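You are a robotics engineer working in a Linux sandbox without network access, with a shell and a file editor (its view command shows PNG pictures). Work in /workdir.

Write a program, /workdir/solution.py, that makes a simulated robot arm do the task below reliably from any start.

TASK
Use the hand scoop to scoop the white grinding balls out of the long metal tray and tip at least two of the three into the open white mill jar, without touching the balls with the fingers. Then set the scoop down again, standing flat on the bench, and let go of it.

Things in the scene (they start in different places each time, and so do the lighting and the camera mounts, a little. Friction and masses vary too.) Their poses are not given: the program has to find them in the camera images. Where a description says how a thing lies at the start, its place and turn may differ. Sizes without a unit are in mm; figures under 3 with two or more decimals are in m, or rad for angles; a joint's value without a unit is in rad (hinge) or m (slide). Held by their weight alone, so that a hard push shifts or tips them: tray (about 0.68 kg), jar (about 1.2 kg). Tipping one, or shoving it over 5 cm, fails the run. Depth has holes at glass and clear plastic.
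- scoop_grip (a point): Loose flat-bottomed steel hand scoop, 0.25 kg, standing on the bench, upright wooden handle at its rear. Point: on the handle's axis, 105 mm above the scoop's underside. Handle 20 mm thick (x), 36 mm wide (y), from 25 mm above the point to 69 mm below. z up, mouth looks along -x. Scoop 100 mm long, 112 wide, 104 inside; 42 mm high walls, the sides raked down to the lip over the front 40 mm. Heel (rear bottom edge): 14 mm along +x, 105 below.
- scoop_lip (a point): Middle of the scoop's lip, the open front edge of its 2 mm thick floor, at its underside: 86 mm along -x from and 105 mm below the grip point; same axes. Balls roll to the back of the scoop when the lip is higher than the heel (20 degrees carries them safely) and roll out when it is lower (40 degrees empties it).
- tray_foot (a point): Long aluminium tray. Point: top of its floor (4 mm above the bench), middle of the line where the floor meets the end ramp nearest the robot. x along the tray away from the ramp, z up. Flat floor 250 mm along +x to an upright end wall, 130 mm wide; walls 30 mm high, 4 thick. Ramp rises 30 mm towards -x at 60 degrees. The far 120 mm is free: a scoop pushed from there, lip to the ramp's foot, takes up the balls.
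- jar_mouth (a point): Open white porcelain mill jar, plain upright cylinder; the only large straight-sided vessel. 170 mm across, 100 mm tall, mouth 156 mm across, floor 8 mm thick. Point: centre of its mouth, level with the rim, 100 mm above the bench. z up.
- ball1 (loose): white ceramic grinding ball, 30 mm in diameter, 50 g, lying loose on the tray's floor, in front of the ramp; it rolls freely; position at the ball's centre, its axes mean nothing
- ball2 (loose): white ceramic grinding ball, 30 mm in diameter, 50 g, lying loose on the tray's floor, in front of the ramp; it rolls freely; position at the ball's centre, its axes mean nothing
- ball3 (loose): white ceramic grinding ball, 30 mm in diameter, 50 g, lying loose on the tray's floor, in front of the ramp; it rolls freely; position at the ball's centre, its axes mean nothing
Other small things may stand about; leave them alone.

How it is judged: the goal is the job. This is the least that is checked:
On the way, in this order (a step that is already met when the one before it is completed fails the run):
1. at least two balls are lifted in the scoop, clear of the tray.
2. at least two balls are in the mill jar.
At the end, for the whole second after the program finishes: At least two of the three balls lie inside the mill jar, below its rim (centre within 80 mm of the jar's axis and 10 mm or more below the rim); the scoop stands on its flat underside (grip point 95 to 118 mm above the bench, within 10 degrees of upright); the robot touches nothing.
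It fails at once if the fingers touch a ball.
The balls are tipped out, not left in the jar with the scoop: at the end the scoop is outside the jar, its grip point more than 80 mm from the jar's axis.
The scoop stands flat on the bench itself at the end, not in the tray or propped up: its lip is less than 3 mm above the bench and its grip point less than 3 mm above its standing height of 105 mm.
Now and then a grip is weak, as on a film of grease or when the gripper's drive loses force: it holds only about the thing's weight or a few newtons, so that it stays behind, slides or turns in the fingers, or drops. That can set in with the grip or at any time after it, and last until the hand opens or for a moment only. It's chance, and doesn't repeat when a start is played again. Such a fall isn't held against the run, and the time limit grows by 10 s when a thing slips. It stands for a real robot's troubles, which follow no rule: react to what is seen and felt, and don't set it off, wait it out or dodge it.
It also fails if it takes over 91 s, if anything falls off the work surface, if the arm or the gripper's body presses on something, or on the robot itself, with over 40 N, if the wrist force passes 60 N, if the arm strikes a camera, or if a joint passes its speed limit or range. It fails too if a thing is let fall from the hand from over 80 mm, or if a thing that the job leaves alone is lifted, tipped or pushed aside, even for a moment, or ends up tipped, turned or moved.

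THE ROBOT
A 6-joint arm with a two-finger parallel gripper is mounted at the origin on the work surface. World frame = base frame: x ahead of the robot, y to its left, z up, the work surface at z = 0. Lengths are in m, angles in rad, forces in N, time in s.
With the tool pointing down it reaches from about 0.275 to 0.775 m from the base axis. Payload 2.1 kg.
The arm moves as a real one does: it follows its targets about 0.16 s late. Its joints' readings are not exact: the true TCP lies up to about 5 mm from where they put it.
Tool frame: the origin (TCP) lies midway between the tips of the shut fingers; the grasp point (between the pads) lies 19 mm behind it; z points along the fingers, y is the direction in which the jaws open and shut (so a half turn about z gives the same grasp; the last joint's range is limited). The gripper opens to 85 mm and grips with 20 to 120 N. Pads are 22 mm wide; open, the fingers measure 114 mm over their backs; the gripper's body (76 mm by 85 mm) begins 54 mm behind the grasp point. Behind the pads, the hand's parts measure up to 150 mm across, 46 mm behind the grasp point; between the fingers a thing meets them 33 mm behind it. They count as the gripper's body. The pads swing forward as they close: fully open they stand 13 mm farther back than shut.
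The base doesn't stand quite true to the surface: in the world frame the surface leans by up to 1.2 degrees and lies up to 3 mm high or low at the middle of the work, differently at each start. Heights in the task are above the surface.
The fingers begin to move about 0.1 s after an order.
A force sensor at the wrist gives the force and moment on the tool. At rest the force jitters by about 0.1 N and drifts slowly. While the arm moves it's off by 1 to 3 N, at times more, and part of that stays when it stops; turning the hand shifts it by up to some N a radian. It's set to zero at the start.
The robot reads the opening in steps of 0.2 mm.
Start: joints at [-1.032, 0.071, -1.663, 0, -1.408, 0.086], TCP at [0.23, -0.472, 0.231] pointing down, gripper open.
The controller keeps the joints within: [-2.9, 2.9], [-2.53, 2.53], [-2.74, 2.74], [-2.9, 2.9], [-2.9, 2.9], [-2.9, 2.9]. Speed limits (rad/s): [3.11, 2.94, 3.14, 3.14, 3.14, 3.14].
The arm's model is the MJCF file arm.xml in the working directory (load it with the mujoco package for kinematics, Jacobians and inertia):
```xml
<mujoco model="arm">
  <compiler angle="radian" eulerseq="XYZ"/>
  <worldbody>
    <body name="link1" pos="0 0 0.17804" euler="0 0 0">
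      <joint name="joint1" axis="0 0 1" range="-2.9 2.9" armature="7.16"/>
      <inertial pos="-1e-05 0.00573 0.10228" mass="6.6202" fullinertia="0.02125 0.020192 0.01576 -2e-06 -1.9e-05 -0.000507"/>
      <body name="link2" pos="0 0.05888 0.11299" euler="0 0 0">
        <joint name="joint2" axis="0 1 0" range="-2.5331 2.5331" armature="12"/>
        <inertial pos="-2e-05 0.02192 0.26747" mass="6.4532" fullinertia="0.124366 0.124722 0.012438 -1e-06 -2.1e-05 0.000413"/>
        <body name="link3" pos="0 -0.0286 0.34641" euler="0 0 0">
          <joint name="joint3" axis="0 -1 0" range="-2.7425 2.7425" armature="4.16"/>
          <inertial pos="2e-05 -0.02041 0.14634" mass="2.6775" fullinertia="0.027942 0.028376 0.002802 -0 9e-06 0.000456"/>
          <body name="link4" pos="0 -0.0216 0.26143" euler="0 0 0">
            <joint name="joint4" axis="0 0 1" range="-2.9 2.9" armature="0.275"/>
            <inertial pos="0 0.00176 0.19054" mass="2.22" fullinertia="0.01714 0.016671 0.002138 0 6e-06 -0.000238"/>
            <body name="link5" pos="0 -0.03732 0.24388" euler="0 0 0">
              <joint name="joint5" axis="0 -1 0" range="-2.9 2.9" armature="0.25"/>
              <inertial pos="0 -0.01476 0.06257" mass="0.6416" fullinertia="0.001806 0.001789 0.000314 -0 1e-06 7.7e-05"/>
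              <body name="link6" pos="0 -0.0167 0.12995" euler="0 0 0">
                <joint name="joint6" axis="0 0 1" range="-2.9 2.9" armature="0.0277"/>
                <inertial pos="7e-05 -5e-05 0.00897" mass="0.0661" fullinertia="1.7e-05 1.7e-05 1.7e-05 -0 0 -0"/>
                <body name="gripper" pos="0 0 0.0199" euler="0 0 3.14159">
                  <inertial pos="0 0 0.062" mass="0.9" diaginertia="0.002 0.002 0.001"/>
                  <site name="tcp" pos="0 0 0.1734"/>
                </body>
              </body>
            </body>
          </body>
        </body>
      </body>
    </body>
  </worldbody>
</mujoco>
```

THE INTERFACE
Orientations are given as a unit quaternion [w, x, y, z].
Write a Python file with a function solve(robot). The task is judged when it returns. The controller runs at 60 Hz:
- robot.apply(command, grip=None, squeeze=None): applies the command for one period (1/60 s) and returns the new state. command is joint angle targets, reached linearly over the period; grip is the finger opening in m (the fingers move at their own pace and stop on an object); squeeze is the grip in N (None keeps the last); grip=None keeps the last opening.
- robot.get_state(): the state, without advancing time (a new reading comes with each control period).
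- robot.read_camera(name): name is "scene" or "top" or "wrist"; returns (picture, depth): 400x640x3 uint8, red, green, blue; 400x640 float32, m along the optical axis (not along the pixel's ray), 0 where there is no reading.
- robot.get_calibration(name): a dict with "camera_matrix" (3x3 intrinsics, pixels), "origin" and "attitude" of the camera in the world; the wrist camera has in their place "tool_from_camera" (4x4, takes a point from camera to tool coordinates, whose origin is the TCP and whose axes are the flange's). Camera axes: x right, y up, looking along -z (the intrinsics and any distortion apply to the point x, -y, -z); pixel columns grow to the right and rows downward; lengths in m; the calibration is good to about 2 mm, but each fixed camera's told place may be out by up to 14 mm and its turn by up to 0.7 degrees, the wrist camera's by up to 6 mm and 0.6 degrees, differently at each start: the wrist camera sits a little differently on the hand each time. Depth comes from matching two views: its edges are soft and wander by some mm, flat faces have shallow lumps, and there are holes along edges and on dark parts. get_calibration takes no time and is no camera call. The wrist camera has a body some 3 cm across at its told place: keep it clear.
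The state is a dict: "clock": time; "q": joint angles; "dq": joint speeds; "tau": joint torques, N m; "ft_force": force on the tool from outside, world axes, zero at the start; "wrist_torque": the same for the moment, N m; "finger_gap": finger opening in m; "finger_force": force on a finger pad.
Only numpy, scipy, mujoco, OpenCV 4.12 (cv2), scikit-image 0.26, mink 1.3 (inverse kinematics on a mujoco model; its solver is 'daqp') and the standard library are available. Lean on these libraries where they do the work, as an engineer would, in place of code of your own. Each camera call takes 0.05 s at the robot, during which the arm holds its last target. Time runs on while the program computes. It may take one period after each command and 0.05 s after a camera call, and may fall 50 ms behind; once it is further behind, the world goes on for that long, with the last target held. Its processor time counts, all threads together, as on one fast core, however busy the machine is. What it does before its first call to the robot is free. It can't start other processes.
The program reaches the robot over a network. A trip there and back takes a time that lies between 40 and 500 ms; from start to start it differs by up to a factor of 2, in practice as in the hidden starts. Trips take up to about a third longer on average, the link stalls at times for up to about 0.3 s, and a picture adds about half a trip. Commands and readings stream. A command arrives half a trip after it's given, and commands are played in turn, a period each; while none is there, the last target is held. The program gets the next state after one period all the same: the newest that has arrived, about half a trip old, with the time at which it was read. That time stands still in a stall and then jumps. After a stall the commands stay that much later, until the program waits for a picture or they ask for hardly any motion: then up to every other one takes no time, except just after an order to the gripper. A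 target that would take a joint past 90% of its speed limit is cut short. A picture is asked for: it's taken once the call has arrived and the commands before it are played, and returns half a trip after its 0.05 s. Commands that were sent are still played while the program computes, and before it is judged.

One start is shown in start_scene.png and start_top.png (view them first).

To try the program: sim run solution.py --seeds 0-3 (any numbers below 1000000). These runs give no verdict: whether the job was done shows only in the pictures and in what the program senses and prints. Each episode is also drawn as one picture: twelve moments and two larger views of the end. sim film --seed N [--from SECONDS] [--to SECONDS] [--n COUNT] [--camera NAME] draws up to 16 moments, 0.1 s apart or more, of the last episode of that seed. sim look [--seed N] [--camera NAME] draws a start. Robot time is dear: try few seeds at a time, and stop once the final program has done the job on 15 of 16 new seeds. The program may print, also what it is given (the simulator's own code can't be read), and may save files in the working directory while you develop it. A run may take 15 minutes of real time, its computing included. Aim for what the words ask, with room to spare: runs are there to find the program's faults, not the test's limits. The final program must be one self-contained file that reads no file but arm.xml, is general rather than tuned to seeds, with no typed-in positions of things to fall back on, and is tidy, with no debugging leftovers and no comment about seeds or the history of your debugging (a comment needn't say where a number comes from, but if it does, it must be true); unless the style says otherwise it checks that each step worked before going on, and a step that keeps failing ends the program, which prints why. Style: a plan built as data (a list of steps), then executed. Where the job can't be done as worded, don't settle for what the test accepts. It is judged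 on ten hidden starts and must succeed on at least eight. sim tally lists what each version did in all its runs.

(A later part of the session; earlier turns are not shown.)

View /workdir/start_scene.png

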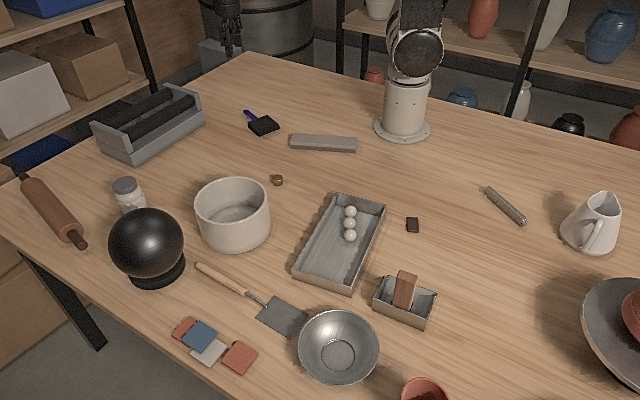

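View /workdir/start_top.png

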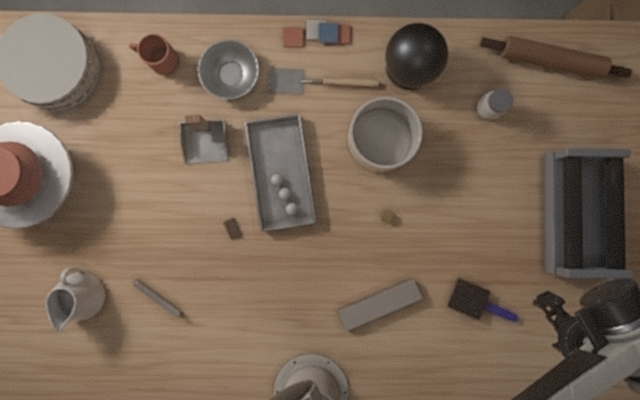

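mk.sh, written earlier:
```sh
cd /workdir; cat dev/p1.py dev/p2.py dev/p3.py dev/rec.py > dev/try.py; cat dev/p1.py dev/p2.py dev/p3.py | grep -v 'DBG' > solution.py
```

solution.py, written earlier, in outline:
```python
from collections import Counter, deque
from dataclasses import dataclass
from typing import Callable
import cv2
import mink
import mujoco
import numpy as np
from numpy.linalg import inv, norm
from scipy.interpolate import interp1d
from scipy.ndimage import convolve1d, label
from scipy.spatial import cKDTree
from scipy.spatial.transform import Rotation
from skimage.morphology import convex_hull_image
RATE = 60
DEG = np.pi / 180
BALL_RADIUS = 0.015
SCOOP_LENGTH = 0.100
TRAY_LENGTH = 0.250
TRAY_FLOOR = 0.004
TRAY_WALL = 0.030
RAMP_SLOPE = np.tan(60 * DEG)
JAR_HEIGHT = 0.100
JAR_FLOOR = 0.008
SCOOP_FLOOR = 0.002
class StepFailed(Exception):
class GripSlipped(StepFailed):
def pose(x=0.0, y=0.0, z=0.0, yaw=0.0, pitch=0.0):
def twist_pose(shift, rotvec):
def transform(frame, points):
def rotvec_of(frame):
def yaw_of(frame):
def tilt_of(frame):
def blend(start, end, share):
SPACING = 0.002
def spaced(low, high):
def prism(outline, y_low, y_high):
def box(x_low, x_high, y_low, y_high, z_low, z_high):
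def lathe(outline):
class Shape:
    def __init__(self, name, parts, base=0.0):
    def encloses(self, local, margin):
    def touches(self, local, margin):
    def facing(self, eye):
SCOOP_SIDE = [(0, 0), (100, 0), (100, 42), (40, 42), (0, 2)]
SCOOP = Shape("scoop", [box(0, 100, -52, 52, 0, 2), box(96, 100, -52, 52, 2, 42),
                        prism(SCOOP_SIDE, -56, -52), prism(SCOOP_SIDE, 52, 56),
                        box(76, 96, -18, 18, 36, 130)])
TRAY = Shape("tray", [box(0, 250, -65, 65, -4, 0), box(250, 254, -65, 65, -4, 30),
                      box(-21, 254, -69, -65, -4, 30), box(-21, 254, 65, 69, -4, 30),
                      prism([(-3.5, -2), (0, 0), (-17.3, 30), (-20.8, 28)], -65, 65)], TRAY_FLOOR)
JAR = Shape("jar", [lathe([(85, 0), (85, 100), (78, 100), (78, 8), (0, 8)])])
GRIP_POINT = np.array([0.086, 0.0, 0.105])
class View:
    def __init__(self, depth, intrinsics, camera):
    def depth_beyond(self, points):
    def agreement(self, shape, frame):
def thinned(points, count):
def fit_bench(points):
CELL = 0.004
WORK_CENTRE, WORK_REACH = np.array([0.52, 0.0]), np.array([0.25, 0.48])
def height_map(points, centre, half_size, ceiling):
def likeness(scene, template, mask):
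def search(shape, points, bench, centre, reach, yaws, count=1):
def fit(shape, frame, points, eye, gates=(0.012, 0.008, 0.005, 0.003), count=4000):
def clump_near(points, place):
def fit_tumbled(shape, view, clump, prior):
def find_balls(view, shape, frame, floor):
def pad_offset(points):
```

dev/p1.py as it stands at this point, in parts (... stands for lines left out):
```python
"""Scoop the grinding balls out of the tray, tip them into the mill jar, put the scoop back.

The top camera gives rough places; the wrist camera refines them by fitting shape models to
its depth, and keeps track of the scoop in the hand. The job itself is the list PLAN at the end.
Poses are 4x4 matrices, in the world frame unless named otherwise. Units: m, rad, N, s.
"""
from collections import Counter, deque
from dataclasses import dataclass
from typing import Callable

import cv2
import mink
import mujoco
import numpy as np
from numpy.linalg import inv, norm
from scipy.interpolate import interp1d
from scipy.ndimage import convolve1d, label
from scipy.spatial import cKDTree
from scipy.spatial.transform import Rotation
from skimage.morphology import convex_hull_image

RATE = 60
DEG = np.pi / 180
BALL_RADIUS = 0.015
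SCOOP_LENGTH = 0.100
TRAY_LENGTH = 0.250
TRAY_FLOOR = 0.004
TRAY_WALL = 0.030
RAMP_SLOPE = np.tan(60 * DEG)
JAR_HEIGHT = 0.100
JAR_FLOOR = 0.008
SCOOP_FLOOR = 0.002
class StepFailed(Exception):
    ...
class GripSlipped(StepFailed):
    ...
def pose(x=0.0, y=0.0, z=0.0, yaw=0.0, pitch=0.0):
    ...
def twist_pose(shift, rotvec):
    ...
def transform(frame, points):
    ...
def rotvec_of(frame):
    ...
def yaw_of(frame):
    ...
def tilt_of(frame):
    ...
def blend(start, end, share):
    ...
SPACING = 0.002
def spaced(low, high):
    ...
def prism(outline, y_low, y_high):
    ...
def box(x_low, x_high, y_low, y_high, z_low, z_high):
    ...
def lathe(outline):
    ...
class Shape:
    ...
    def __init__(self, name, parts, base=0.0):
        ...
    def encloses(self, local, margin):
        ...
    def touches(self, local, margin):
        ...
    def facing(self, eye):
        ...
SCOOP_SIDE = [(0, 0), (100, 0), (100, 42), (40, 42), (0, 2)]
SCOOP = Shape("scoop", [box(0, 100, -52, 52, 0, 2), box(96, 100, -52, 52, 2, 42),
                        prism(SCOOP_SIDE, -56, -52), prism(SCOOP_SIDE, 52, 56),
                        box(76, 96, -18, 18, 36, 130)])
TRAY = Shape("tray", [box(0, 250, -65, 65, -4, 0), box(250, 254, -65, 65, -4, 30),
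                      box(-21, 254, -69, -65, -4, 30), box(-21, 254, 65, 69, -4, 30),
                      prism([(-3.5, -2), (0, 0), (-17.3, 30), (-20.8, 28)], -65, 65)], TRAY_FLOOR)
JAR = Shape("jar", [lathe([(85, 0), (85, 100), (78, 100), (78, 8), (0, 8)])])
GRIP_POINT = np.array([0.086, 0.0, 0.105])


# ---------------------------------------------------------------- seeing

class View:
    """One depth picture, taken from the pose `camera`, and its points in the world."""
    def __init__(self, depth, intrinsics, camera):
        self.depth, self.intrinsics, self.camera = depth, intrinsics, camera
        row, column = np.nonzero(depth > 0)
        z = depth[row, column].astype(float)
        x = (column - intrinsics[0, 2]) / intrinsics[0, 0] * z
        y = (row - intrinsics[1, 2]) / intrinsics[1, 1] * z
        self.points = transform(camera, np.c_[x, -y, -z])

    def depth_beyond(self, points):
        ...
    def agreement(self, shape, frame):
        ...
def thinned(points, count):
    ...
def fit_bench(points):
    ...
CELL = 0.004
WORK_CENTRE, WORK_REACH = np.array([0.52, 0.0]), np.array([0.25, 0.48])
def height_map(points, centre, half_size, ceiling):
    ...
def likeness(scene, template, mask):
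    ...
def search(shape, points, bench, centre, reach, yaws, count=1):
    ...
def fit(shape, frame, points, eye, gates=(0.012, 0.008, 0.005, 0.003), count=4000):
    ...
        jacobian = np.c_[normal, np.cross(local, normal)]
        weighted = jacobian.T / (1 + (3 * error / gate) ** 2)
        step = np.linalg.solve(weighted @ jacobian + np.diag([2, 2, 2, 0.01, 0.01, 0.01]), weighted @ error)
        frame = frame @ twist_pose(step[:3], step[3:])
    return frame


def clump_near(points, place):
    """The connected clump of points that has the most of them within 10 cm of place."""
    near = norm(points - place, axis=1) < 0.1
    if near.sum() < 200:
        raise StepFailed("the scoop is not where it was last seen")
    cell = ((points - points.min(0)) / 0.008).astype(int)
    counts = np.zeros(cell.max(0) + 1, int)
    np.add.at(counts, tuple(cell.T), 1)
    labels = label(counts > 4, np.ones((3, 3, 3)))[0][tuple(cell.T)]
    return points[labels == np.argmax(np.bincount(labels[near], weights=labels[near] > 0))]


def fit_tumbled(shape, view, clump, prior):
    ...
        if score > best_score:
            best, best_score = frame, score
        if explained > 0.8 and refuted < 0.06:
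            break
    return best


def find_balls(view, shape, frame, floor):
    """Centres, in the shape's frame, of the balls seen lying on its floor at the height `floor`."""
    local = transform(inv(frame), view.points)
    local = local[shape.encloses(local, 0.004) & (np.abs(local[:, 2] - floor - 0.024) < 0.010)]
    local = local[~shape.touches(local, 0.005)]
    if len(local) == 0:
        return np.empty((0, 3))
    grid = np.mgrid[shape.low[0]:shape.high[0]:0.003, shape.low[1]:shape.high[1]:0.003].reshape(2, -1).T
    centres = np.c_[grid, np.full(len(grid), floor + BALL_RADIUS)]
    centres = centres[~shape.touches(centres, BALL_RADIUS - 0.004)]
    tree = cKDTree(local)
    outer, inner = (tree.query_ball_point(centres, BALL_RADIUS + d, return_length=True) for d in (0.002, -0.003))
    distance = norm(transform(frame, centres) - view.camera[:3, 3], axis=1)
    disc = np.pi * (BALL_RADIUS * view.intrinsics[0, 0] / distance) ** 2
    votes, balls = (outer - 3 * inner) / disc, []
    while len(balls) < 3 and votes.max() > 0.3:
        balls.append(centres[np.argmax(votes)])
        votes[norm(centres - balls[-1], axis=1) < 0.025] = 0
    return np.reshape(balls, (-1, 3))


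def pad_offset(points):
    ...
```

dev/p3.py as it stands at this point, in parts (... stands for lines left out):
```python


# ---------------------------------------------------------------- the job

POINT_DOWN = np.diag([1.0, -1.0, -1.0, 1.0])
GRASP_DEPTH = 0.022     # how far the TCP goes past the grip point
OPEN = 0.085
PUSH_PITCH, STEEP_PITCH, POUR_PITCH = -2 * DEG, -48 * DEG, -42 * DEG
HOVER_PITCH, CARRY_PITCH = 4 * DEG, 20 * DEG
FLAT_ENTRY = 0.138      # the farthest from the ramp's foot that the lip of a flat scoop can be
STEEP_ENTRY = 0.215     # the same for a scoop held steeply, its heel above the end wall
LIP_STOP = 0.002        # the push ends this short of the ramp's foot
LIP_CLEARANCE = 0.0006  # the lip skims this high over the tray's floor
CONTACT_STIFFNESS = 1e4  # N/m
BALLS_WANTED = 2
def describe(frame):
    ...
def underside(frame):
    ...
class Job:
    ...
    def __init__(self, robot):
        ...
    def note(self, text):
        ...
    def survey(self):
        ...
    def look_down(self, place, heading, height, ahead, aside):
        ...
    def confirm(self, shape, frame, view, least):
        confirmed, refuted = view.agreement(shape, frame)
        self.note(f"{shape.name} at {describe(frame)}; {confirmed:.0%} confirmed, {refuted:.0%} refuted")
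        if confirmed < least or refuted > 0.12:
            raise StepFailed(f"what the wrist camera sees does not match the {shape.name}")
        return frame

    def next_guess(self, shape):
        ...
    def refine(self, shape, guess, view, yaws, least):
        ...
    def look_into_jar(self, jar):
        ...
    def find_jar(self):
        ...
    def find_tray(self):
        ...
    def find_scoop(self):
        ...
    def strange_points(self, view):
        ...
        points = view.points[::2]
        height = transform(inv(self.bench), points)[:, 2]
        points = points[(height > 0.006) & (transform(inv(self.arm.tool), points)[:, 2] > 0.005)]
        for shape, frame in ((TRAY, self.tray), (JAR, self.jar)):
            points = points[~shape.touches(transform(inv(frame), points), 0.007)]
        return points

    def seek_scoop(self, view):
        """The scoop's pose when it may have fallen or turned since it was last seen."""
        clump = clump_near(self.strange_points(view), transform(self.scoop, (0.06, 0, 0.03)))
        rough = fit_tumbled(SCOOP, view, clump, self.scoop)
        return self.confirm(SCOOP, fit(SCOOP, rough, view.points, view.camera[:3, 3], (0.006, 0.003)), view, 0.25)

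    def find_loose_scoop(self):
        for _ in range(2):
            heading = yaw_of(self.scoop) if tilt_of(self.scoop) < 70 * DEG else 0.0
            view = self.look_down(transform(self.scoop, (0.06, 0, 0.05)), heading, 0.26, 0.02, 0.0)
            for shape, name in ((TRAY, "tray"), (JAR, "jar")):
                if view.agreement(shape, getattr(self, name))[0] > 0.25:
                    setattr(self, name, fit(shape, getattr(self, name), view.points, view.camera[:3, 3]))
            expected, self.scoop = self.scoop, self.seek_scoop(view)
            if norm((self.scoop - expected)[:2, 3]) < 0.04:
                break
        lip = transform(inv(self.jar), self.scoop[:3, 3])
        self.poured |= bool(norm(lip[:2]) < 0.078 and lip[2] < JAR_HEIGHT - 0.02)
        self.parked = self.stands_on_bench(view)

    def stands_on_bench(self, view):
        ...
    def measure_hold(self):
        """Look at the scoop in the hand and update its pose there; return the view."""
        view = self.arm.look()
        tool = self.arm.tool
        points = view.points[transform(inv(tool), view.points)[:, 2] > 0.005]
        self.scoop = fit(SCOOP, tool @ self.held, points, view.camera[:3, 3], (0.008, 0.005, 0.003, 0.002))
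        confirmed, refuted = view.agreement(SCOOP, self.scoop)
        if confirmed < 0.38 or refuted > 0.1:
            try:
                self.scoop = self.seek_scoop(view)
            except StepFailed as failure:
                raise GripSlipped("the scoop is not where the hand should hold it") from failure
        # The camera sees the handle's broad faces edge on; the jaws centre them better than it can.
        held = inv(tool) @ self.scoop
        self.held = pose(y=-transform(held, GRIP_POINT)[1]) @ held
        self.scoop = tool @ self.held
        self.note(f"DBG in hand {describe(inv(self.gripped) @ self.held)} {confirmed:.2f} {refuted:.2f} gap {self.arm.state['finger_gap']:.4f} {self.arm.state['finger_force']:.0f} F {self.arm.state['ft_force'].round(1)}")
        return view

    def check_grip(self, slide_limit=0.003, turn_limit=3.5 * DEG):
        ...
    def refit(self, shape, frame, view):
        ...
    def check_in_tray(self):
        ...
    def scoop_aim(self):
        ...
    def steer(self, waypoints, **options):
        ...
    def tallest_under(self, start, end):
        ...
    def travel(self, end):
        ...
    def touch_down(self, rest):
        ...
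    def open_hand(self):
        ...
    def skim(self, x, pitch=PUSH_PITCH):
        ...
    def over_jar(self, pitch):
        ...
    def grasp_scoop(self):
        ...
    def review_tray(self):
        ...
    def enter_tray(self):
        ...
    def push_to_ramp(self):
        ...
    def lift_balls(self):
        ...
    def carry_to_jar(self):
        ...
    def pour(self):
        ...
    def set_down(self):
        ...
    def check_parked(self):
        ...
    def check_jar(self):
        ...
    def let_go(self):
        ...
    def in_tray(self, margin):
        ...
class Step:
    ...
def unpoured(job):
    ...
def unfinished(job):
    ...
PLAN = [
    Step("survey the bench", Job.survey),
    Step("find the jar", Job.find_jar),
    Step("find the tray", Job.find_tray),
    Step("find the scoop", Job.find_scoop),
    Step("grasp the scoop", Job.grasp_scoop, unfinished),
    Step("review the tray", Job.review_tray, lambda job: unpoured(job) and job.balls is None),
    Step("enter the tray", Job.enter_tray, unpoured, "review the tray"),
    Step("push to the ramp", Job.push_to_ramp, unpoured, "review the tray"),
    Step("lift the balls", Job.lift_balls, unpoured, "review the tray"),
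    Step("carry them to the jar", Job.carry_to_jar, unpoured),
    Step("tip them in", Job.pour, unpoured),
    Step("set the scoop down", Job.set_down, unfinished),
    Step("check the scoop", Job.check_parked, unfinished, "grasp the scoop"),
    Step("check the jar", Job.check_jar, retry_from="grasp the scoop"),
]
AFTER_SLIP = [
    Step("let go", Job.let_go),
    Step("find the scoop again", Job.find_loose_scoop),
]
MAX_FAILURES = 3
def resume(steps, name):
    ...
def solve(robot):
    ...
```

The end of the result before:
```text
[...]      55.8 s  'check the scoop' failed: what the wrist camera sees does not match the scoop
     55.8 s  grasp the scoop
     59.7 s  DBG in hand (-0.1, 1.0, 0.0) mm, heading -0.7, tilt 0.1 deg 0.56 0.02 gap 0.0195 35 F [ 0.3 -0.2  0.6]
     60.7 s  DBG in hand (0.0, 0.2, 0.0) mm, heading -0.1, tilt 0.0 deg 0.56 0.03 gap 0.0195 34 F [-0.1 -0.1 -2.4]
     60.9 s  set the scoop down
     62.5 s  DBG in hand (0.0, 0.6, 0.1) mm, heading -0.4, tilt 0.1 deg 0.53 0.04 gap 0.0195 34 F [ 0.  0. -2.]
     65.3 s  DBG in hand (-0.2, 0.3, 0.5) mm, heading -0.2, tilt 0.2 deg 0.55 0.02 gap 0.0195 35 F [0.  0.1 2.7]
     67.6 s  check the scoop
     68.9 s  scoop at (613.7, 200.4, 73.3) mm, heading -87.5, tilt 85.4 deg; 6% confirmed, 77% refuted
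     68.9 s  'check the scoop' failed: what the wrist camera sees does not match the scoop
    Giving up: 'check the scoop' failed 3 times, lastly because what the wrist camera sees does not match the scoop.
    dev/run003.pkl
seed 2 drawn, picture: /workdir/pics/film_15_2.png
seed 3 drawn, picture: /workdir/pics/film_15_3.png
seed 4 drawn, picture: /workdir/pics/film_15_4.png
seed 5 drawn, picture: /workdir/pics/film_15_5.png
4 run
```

```bash
cd /workdir && cat > dev/off.py <<'E'
import sys,pickle,time; sys.path.insert(0,'.')
import solution; from solution import *
class Fake:
    def __init__(s,f): s.cal,s.pics,s.log=pickle.load(open(f,'rb')); s.k=0; s.st=s.pics[0][3]
    def get_state(s): return s.st
    def get_calibration(s,n): return s.cal[n]
    def read_camera(s,n): p=s.pics[s.k]; s.k+=1; s.st=p[3]; return p[1],p[2]
def load(f,extra=0):
    r=Fake(f); j=Job(r); j.arm.swing=lambda t:None
    j.survey(); j.find_jar(); j.find_tray()
    try: j.find_scoop()
    except StepFailed: j.find_scoop()
    return r,j
def plot(sets,c,sc=2000):
    A=np.full((500,1500,3),255,'u1')
    for p,col in sets:
        for o,(a,b) in zip((250,750,1250),((0,1),(0,2),(1,2))):
            i=(250-(p[:,b]-c[b])*sc).astype(int);j=(o+(p[:,a]-c[a])*sc).astype(int);k=(i>=0)&(i<500)&(abs(j-o)<250);A[i[k],j[k]]=col
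    return A
E
cat > dev/t3.py <<'E'
from off import *
I=[]
for f in ('dev/run002.pkl','dev/run004.pkl'):
    r,j=load(f); r.k=len(r.pics)-1; v=j.arm.look(); sp=j.strange_points(v); c=transform(j.scoop,(.06,0,.03)); cl=clump_near(sp,c); print(len(sp),len(cl))
    I.append(plot([(transform(j.scoop,SCOOP.points),(0,220,0)),(sp,(255,0,0)),(cl,(0,0,255))],c))
cv2.imwrite('pics/a.png',np.vstack(I))
v=r.pics[1]; cv2.imwrite('pics/b.png',np.hstack([v[1][...,::-1],cv2.applyColorMap(np.clip((v[2]-1.1)/.2*255,0,255).astype('u1'),cv2.COLORMAP_TURBO)]))
E
PYTHONPATH=dev python dev/t3.py
```

View /workdir/pics/a.png

View /workdir/pics/b.png

```text
Traceback (most recent call last):
  File "/workdir/dev/t3.py", line 1, in <module>
    from off import *
  File "/workdir/dev/off.py", line 2, in <module>
    import solution; from solution import *
    ^^^^^^^^^^^^^^^
  File "/workdir/solution.py", line 11, in <module>
    import cv2
ModuleNotFoundError: No module named 'cv2'
```

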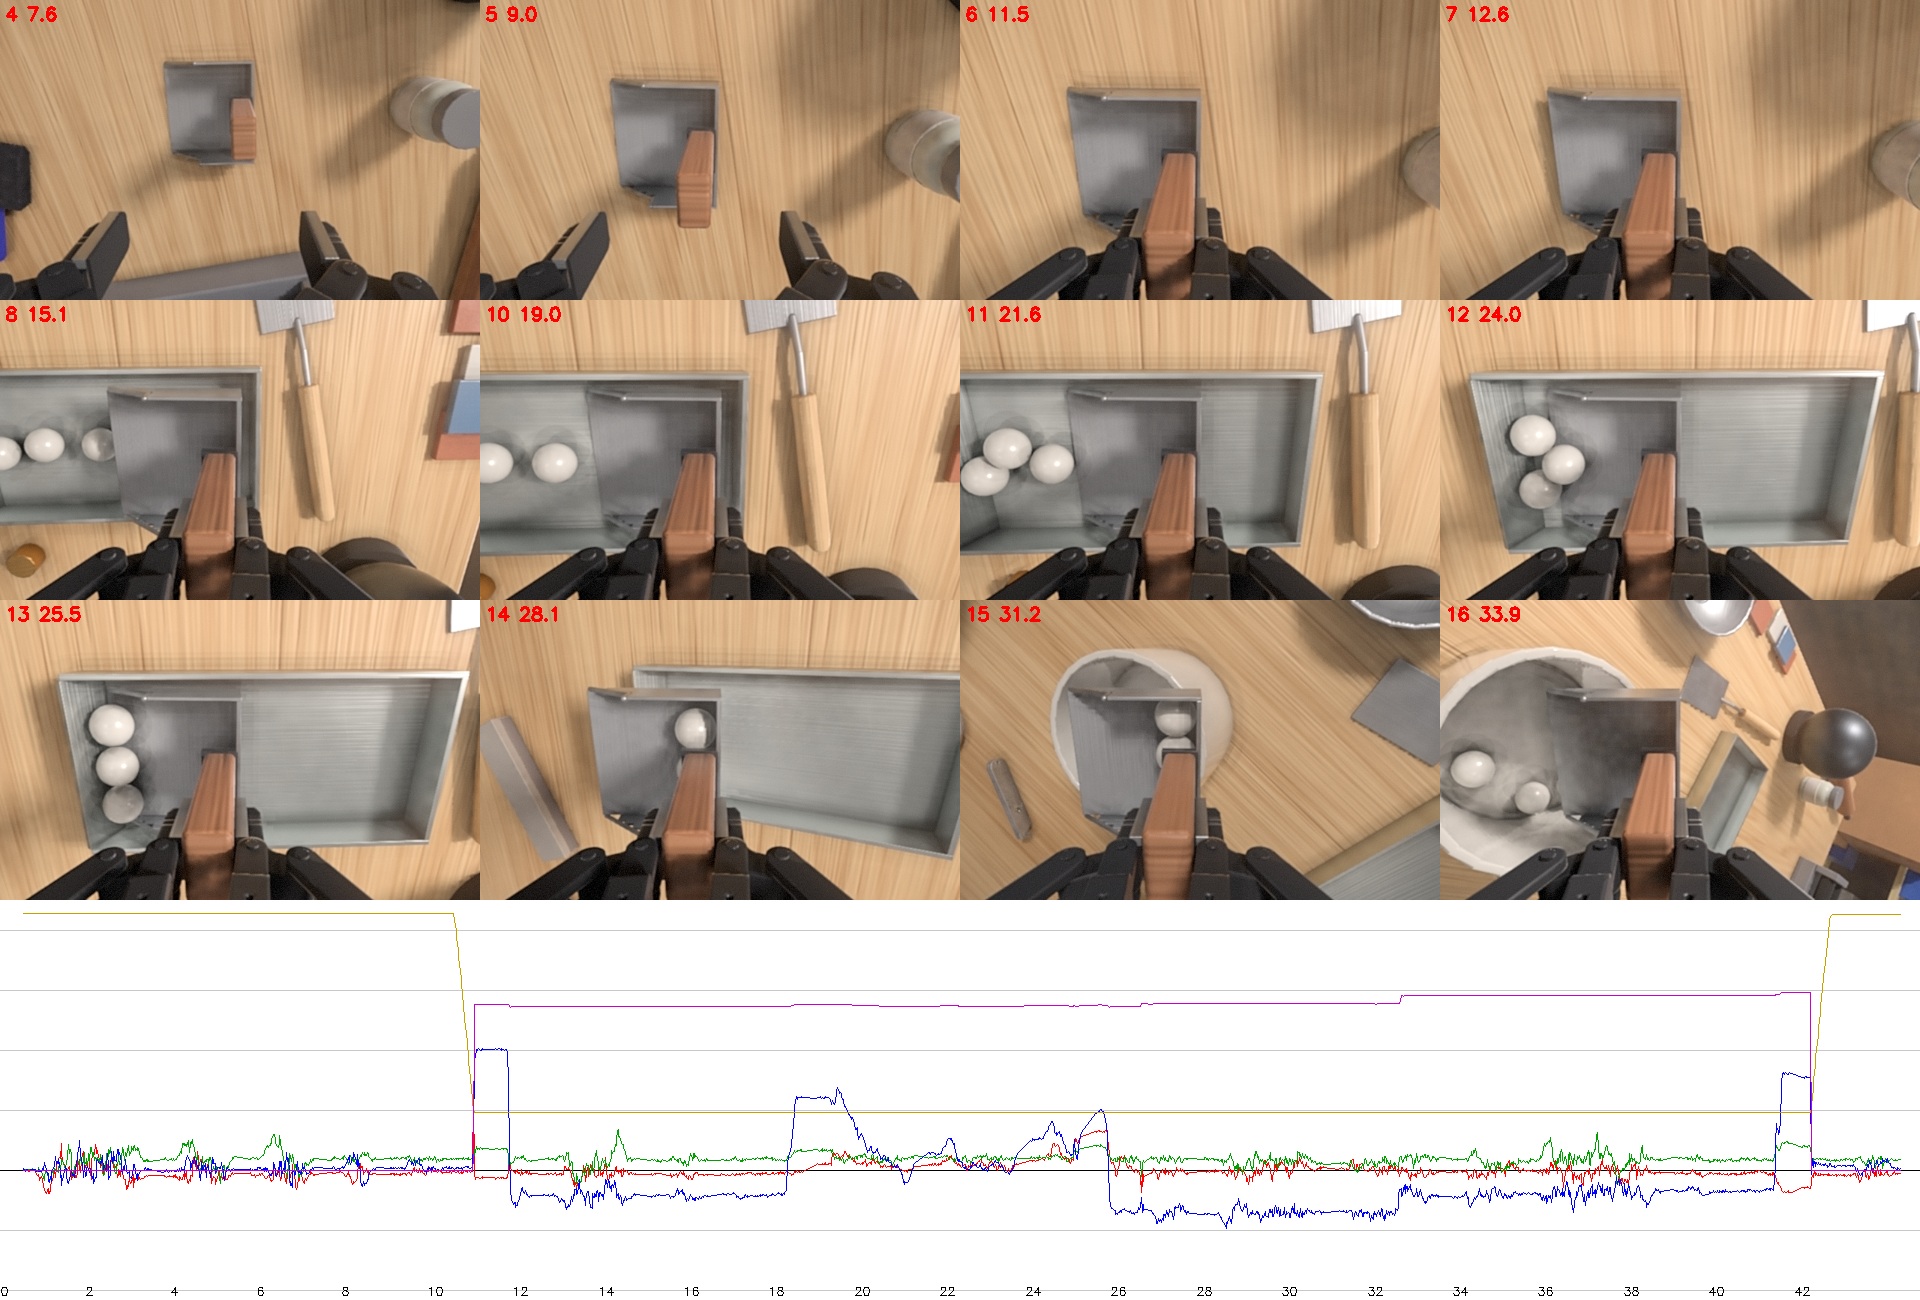

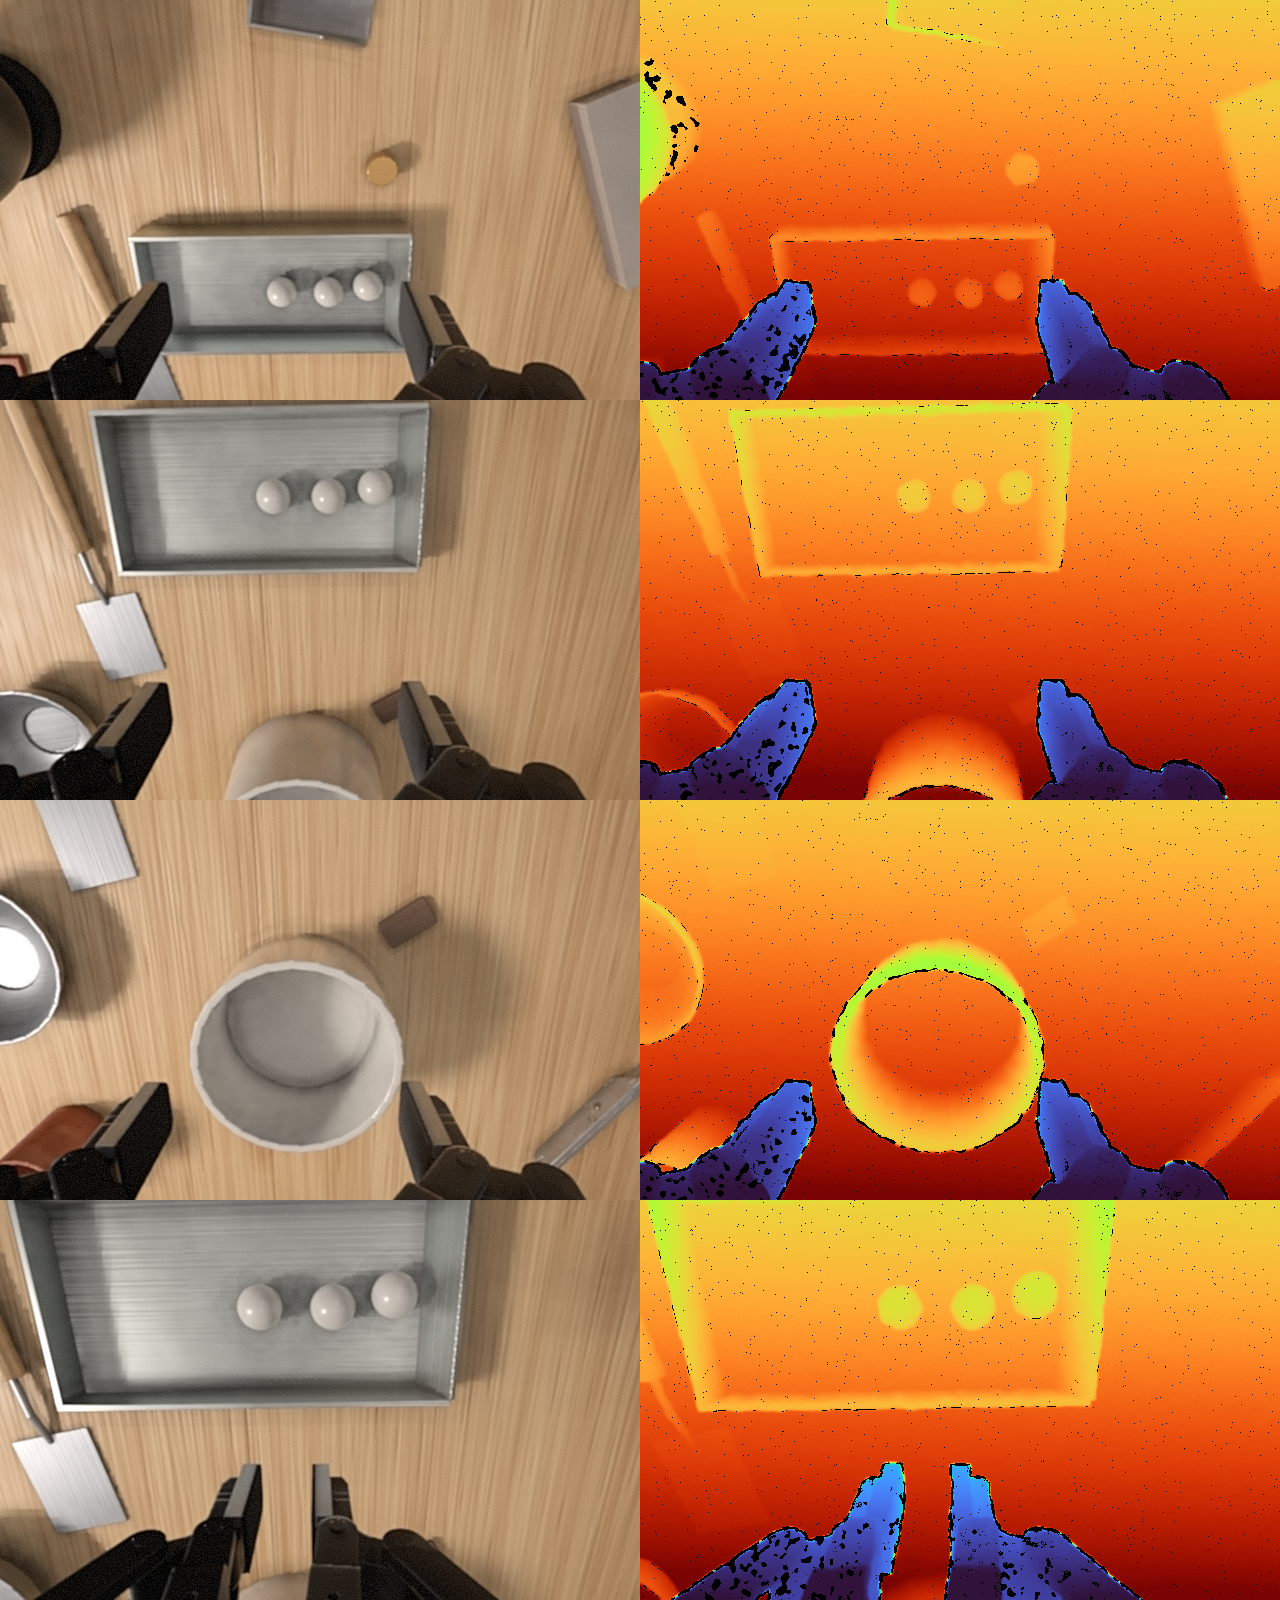

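```bash
cd /workdir && python dev/t3.py && python -c "
import cv2,numpy as np
a=cv2.imread('pics/a.png');b=cv2.imread('pics/b.png');cv2.imwrite('pics/a.png',np.vstack([a,np.pad(b,((0,0),(0,220),(0,0)))]))"
```

View /workdir/pics/a.png

```text
  2.8 s  jar at (483.8, -179.4, -2.1) mm, heading -0.4, tilt 0.7 deg; 89% confirmed, 1% refuted
  4.4 s  tray at (434.3, 8.1, 4.6) mm, heading 2.0, tilt 0.8 deg; 84% confirmed, 1% refuted
  4.4 s  3 balls in the tray
  6.0 s  scoop at (551.3, 181.7, 3.3) mm, heading -1.4, tilt 0.8 deg; 61% confirmed, 4% refuted
12202 1510
  3.7 s  jar at (518.6, 367.9, -1.4) mm, heading -0.1, tilt 0.6 deg; 88% confirmed, 1% refuted
  5.5 s  tray at (488.8, 99.7, 4.0) mm, heading 5.0, tilt 0.7 deg; 85% confirmed, 1% refuted
  5.5 s  3 balls in the tray
  7.6 s  scoop at (544.8, -211.0, -2.1) mm, heading -73.3, tilt 2.0 deg; 48% confirmed, 30% refuted
  9.1 s  scoop at (482.8, -325.6, 1.8) mm, heading 16.1, tilt 0.8 deg; 58% confirmed, 4% refuted
16278 1276
```

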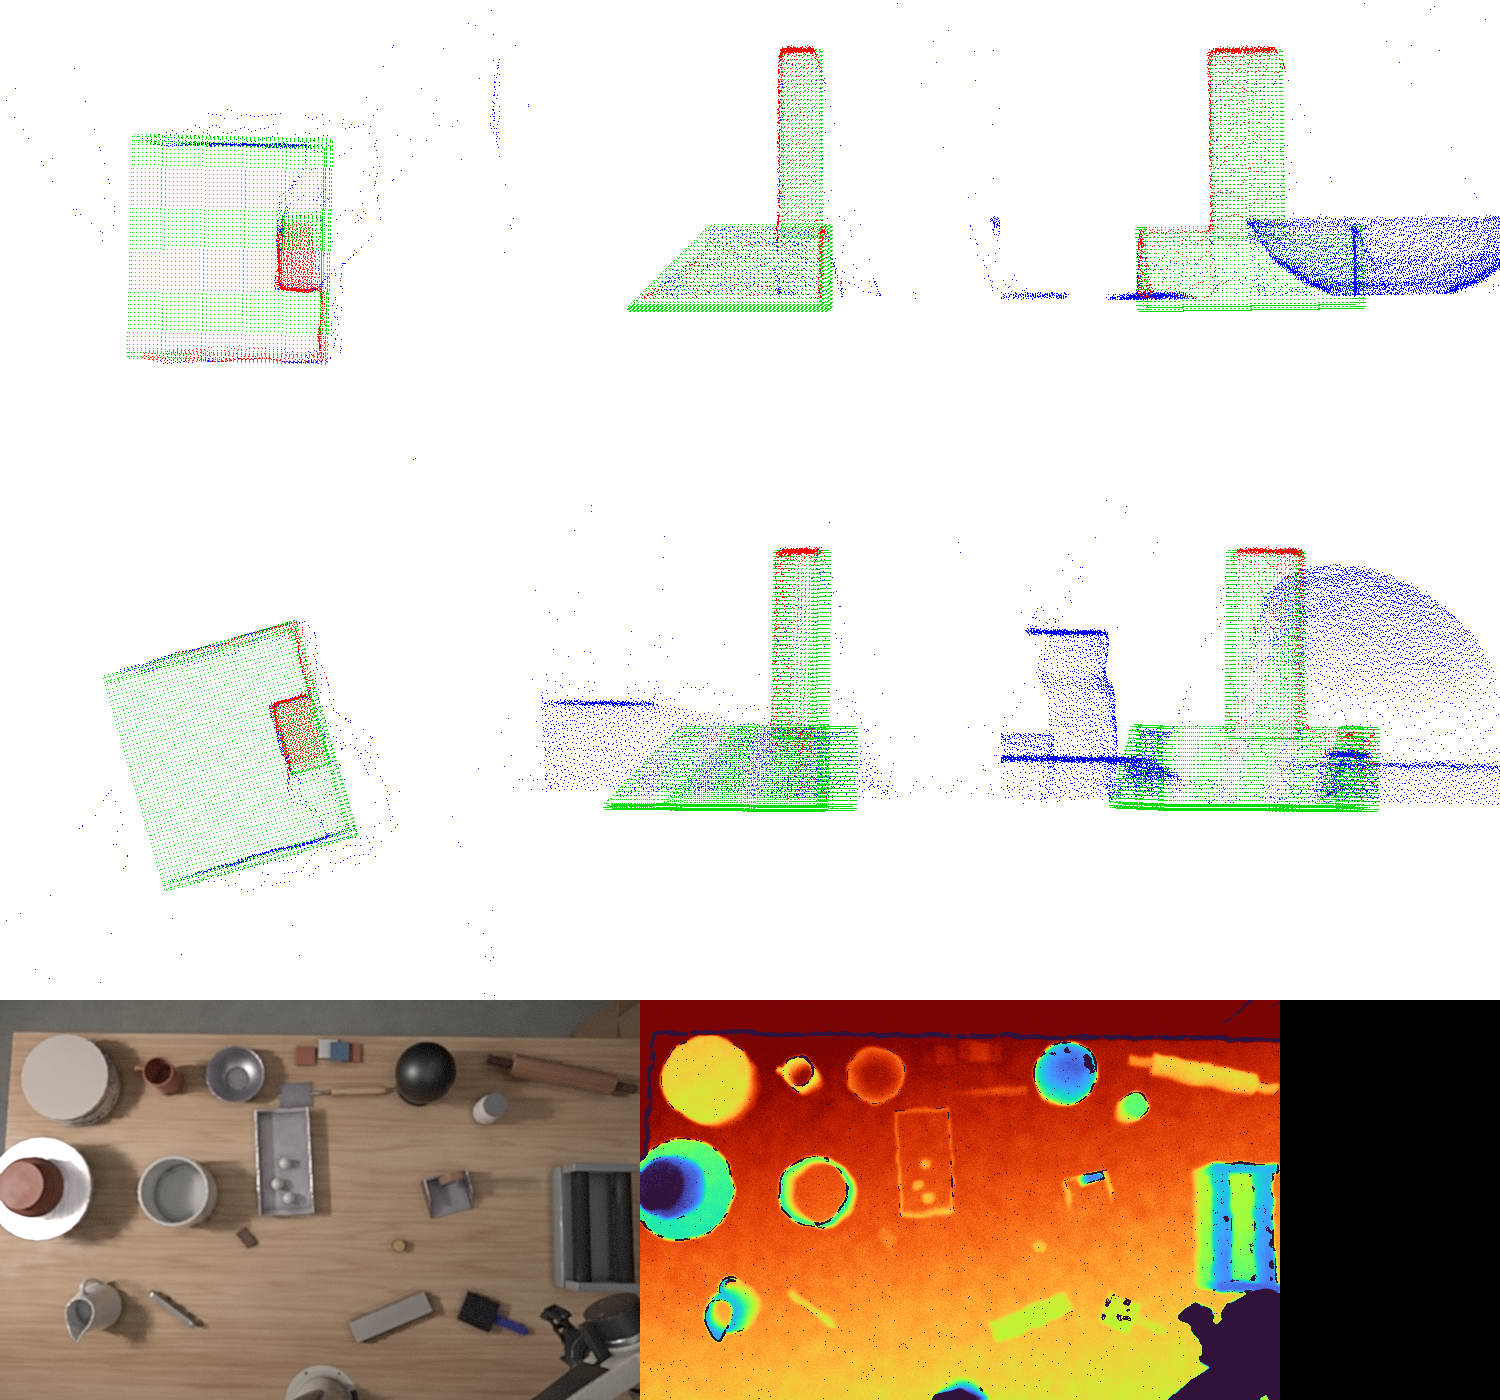

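```bash
cd /workdir && python - <<'E'
s=open('dev/p1.py').read()
a=s.index("def clump_near("); b=s.index("def find_balls(")
s=s[:a]+'''def summits(points, count):
    """The tops of the tallest things among the points, tallest first."""
    points = points[cKDTree(points).query(points, k=12)[0][:, -1] < 0.006]
    tops = []
    while len(points) and len(tops) < count:
        peak = points[np.argmax(points[:, 2])]
        apart = norm(points[:, :2] - peak[:2], axis=1)
        tops.append(points[(apart < 0.04) & (points[:, 2] > peak[2] - 0.008)].mean(0))
        points = points[apart > 0.07]
    return tops


def best_fit(shape, view, points, starts):
    """Fit from each start in turn to the points; keep the pose that the whole picture bears out best."""
    best, best_score = None, -np.inf
    for start in starts:
        frame = fit(shape, start, points, view.camera[:3, 3], (0.025, 0.015, 0.008, 0.004), count=300)
        confirmed, refuted = view.agreement(shape, frame)
        if confirmed - 2 * refuted > best_score:
            best, best_score = frame, confirmed - 2 * refuted
        if best_score > 0.42:
            break
    return fit(shape, best, view.points, view.camera[:3, 3], (0.006, 0.004, 0.003))


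'''+s[b:]
s=s.replace("import convolve1d, label","import convolve1d")
s=s.replace("""        self.depth, self.intrinsics""","""        speckle = np.abs(depth - cv2.medianBlur(depth, 3)) > 0.01 * depth
        depth = np.where(speckle, 0, depth)
        self.depth, self.intrinsics""")
s=s.replace("GRIP_POINT = np.array([0.086, 0.0, 0.105])","GRIP_POINT, HANDLE_TOP = np.array([0.086, 0.0, 0.105]), np.array([0.086, 0.0, 0.130])")
s=s.replace("from dataclasses import dataclass\n","from dataclasses import dataclass\nfrom itertools import product\n")
open('dev/p1.py','w').write(s)
s=open('dev/p3.py').read()
a=s.index("    def seek_scoop("); b=s.index("    def find_loose_scoop(")
s=s[:a]+'''    def seek_scoop(self, view):
        """The pose of the loose scoop, which may have fallen and turned since it was last seen."""
        points = self.strange_points(view)
        points = points[norm(points[:, :2] - transform(self.scoop, (0.06, 0, 0.05))[:2], axis=1) < 0.17]
        if len(points) < 200:
            raise StepFailed("the scoop is not where it was last seen")
        turns = sorted(product((0, 30, -30, 60, -60), (0, -30, 30, -60), (0, 30, -30)), key=norm)
        turns = Rotation.from_euler("z", yaw_of(self.scoop)) * Rotation.from_euler("ZYX", turns, degrees=True)
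        fallen = [twist_pose(top, turn) @ pose(*-HANDLE_TOP)
                  for turn in turns.as_rotvec() for top in summits(points, 2)]
        return self.confirm(SCOOP, best_fit(SCOOP, view, points, [self.scoop] + fallen), view, 0.3)

'''.replace("""        fallen = [twist_pose(top, turn) @ pose(*-HANDLE_TOP)
                  for turn in turns.as_rotvec() for top in summits(points, 2)]""","""        fallen = [twist_pose(top, turn) @ pose(*-HANDLE_TOP)
                  for top, turn in product(summits(points, 2), turns.as_rotvec())]""")+s[b:]
a=s.index("            try:\n                self.scoop = self.seek_scoop(view)"); b=s.index("        # The camera sees the handle's")
s=s[:a]+'''            slipped = [tool @ twist_pose((0, 0, -GRASP_BEHIND), (0, roll * DEG, 0))
                       @ pose(z=GRASP_BEHIND + slide) @ self.gripped
                       for roll, slide in product((0, 15, -15, 35, -35), (0, 0.015, 0.03))]
            self.scoop = best_fit(SCOOP, view, self.strange_points(view), slipped)
            confirmed, refuted = view.agreement(SCOOP, self.scoop)
            if confirmed < 0.25 or refuted > 0.15:
                raise GripSlipped("the scoop is not where the hand should hold it")
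'''+s[b:]
s=s.replace("GRASP_DEPTH = 0.022 ","GRASP_BEHIND = 0.019    # from the TCP back to the middle of the pads\nGRASP_DEPTH = 0.022 ")
s=s.replace("if confirmed < 0.38 or refuted > 0.1:","if confirmed < 0.35 or refuted > 0.12:").replace("if confirmed < least or refuted > 0.12:","if confirmed < least or refuted > 0.17:")
open('dev/p3.py','w').write(s)
E
sh dev/mk.sh
cat > dev/t3.py <<'E'
from off import *
import glob
rng=np.random.default_rng(0)
for f in sorted(glob.glob('dev/run00[2-5].pkl')):
    r=Fake(f); j=Job(r); j.survey(); print([[np.round(g[:2,3],2).tolist() for g in j.guesses[s]] for s in (SCOOP,TRAY)], len(j.obstacles))
    j.arm.swing=lambda t:None; j.find_jar(); j.find_tray()
    if '004' in f: r.k+=1
    j.find_scoop(); home=j.scoop; r.k=len(r.pics)-1; v=j.arm.look()
    for i in range(5):
        j.scoop=pose(*rng.uniform(-.04,.04,2),.06)@home@pose(yaw=rng.uniform(-1,1),pitch=rng.uniform(-.5,.5)) if i else home
        t=time.process_time()
        try: j.scoop=j.seek_scoop(v); j.stands_on_bench(v)
        except StepFailed as e: print(e)
        print(round(time.process_time()-t,2))
E
python dev/t3.py
```

```text
[[[0.56, 0.18], [0.74, 0.18], [0.68, -0.28]], [[0.45, 0.01], [0.25, 0.38], [0.49, 0.02]]] 36122
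  2.8 s  jar at (483.9, -179.4, -2.1) mm, heading -0.5, tilt 0.8 deg; 89% confirmed, 0% refuted
  4.4 s  tray at (434.2, 8.0, 4.7) mm, heading 2.0, tilt 0.8 deg; 84% confirmed, 1% refuted
  4.4 s  3 balls in the tray
  6.0 s  scoop at (551.4, 182.1, 3.2) mm, heading -1.7, tilt 0.8 deg; 61% confirmed, 4% refuted
 66.7 s  scoop at (550.5, 181.3, 3.3) mm, heading -1.0, tilt 0.9 deg; 62% confirmed, 5% refuted
 66.7 s  the scoop's corners are [-0.2 -0.  -0.2  0. ] mm above the bench
0.25
 66.7 s  scoop at (550.6, 181.3, 3.2) mm, heading -1.0, tilt 0.8 deg; 62% confirmed, 5% refuted
 66.7 s  the scoop's corners are [-0.2 -0.1 -0.1 -0.1] mm above the bench
0.37
 66.7 s  scoop at (550.5, 181.3, 3.3) mm, heading -1.0, tilt 0.9 deg; 62% confirmed, 5% refuted
 66.7 s  the scoop's corners are [-0.2 -0.  -0.2  0. ] mm above the bench
0.29
 66.7 s  scoop at (550.6, 181.3, 3.2) mm, heading -0.9, tilt 0.9 deg; 62% confirmed, 4% refuted
 66.7 s  the scoop's corners are [-0.3 -0.1 -0.2  0. ] mm above the bench
0.27
 66.7 s  scoop at (550.5, 181.2, 3.3) mm, heading -0.9, tilt 0.9 deg; 62% confirmed, 5% refuted
 66.7 s  the scoop's corners are [-0.3 -0.1 -0.2  0. ] mm above the bench
0.27
[[[0.55, 0.18], [0.72, 0.14], [0.71, 0.37]], [[0.44, -0.02], [0.24, 0.38], [0.65, 0.15]]] 36482
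  2.8 s  jar at (628.3, -260.1, -7.3) mm, heading 0.3, tilt 0.9 deg; 91% confirmed, 0% refuted
  4.9 s  tray at (438.4, -18.9, 0.8) mm, heading -13.6, tilt 0.9 deg; 86% confirmed, 0% refuted
  4.9 s  3 balls in the tray
  6.6 s  scoop at (542.8, 180.7, 0.0) mm, heading -16.4, tilt 1.0 deg; 66% confirmed, 5% refuted
 68.9 s  scoop at (542.7, 180.2, 0.2) mm, heading -15.8, tilt 1.0 deg; 64% confirmed, 5% refuted
 68.9 s  the scoop's corners are [-0.1 -0.1  0.2  0.2] mm above the bench
0.24
 68.9 s  scoop at (542.6, 180.2, 0.2) mm, heading -15.8, tilt 1.0 deg; 65% confirmed, 5% refuted
 68.9 s  the scoop's corners are [-0.1 -0.   0.1  0.2] mm above the bench
0.27
 68.9 s  scoop at (542.6, 180.2, 0.2) mm, heading -15.8, tilt 1.0 deg; 65% confirmed, 5% refuted
 68.9 s  the scoop's corners are [-0.1 -0.   0.1  0.2] mm above the bench
0.27
 68.9 s  scoop at (542.6, 180.2, 0.2) mm, heading -15.8, tilt 1.0 deg; 65% confirmed, 5% refuted
 68.9 s  the scoop's corners are [-0.1 -0.1  0.1  0.2] mm above the bench
0.41
 68.9 s  scoop at (542.6, 180.1, 0.2) mm, heading -15.7, tilt 1.1 deg; 65% confirmed, 5% refuted
 68.9 s  the scoop's corners are [-0.2 -0.1  0.1  0.2] mm above the bench
0.26
[[[0.47, -0.33], [0.64, -0.3], [0.41, 0.25]], [[0.48, 0.1], [0.24, 0.39], [0.55, 0.29]]] 37838
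  3.7 s  jar at (518.6, 367.9, -1.4) mm, heading 0.2, tilt 0.6 deg; 88% confirmed, 0% refuted
  5.5 s  tray at (488.7, 99.7, 3.9) mm, heading 5.0, tilt 0.7 deg; 85% confirmed, 1% refuted
  5.5 s  3 balls in the tray
  9.1 s  scoop at (482.9, -325.8, 1.8) mm, heading 16.3, tilt 0.8 deg; 58% confirmed, 4% refuted
 69.7 s  scoop at (482.7, -324.8, 1.9) mm, heading 15.4, tilt 0.9 deg; 62% confirmed, 3% refuted
 69.7 s  the scoop's corners are [ 0.1 -0.  -0.1 -0.3] mm above the bench
0.24
 69.7 s  scoop at (482.8, -324.7, 1.9) mm, heading 15.4, tilt 0.8 deg; 62% confirmed, 3% refuted
 69.7 s  the scoop's corners are [ 0.   0.  -0.1 -0. ] mm above the bench
0.26
 69.7 s  scoop at (482.9, -324.7, 1.9) mm, heading 15.4, tilt 0.9 deg; 62% confirmed, 3% refuted
 69.7 s  the scoop's corners are [ 0.1 -0.1  0.  -0.1] mm above the bench
0.67
 69.7 s  scoop at (482.8, -324.7, 1.9) mm, heading 15.4, tilt 0.8 deg; 62% confirmed, 3% refuted
 69.7 s  the scoop's corners are [ 0.   0.  -0.1 -0. ] mm above the bench
0.26
 69.7 s  scoop at (482.8, -324.7, 2.0) mm, heading 15.4, tilt 0.9 deg; 62% confirmed, 3% refuted
 69.7 s  the scoop's corners are [ 0.1  0.1 -0.1 -0.1] mm above the bench
0.38
[[[0.39, -0.21], [0.56, -0.23], [0.78, 0.24]], [[0.48, 0.02], [0.69, 0.25], [0.24, 0.37]]] 37677
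  3.6 s  jar at (630.9, 323.4, 4.8) mm, heading 0.1, tilt 1.2 deg; 87% confirmed, 0% refuted
  5.6 s  tray at (482.3, 31.2, 4.6) mm, heading 2.5, tilt 1.2 deg; 89% confirmed, 0% refuted
  5.6 s  3 balls in the tray
  7.6 s  scoop at (388.1, -197.2, -2.8) mm, heading -13.9, tilt 1.3 deg; 60% confirmed, 5% refuted
 70.0 s  scoop at (388.4, -194.2, -2.8) mm, heading -16.5, tilt 1.2 deg; 62% confirmed, 3% refuted
 70.0 s  the scoop's corners are [-0.  -0.3  0.4  0.1] mm above the bench
0.24
 70.0 s  scoop at (388.4, -194.2, -2.8) mm, heading -16.5, tilt 1.2 deg; 62% confirmed, 3% refuted
 70.0 s  the scoop's corners are [-0.  -0.3  0.4  0.1] mm above the bench
0.43
 70.0 s  scoop at (388.4, -194.1, -2.7) mm, heading -16.5, tilt 1.2 deg; 62% confirmed, 3% refuted
 70.0 s  the scoop's corners are [ 0.  -0.2  0.3  0.1] mm above the bench
0.38
 70.0 s  scoop at (388.4, -194.2, -2.8) mm, heading -16.5, tilt 1.2 deg; 62% confirmed, 3% refuted
 70.0 s  the scoop's corners are [-0.  -0.3  0.4  0.1] mm above the bench
0.38
 70.0 s  scoop at (388.5, -194.0, -2.8) mm, heading -16.6, tilt 1.2 deg; 62% confirmed, 3% refuted
 70.0 s  the scoop's corners are [ 0.  -0.2  0.4  0.1] mm above the bench
0.38
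```

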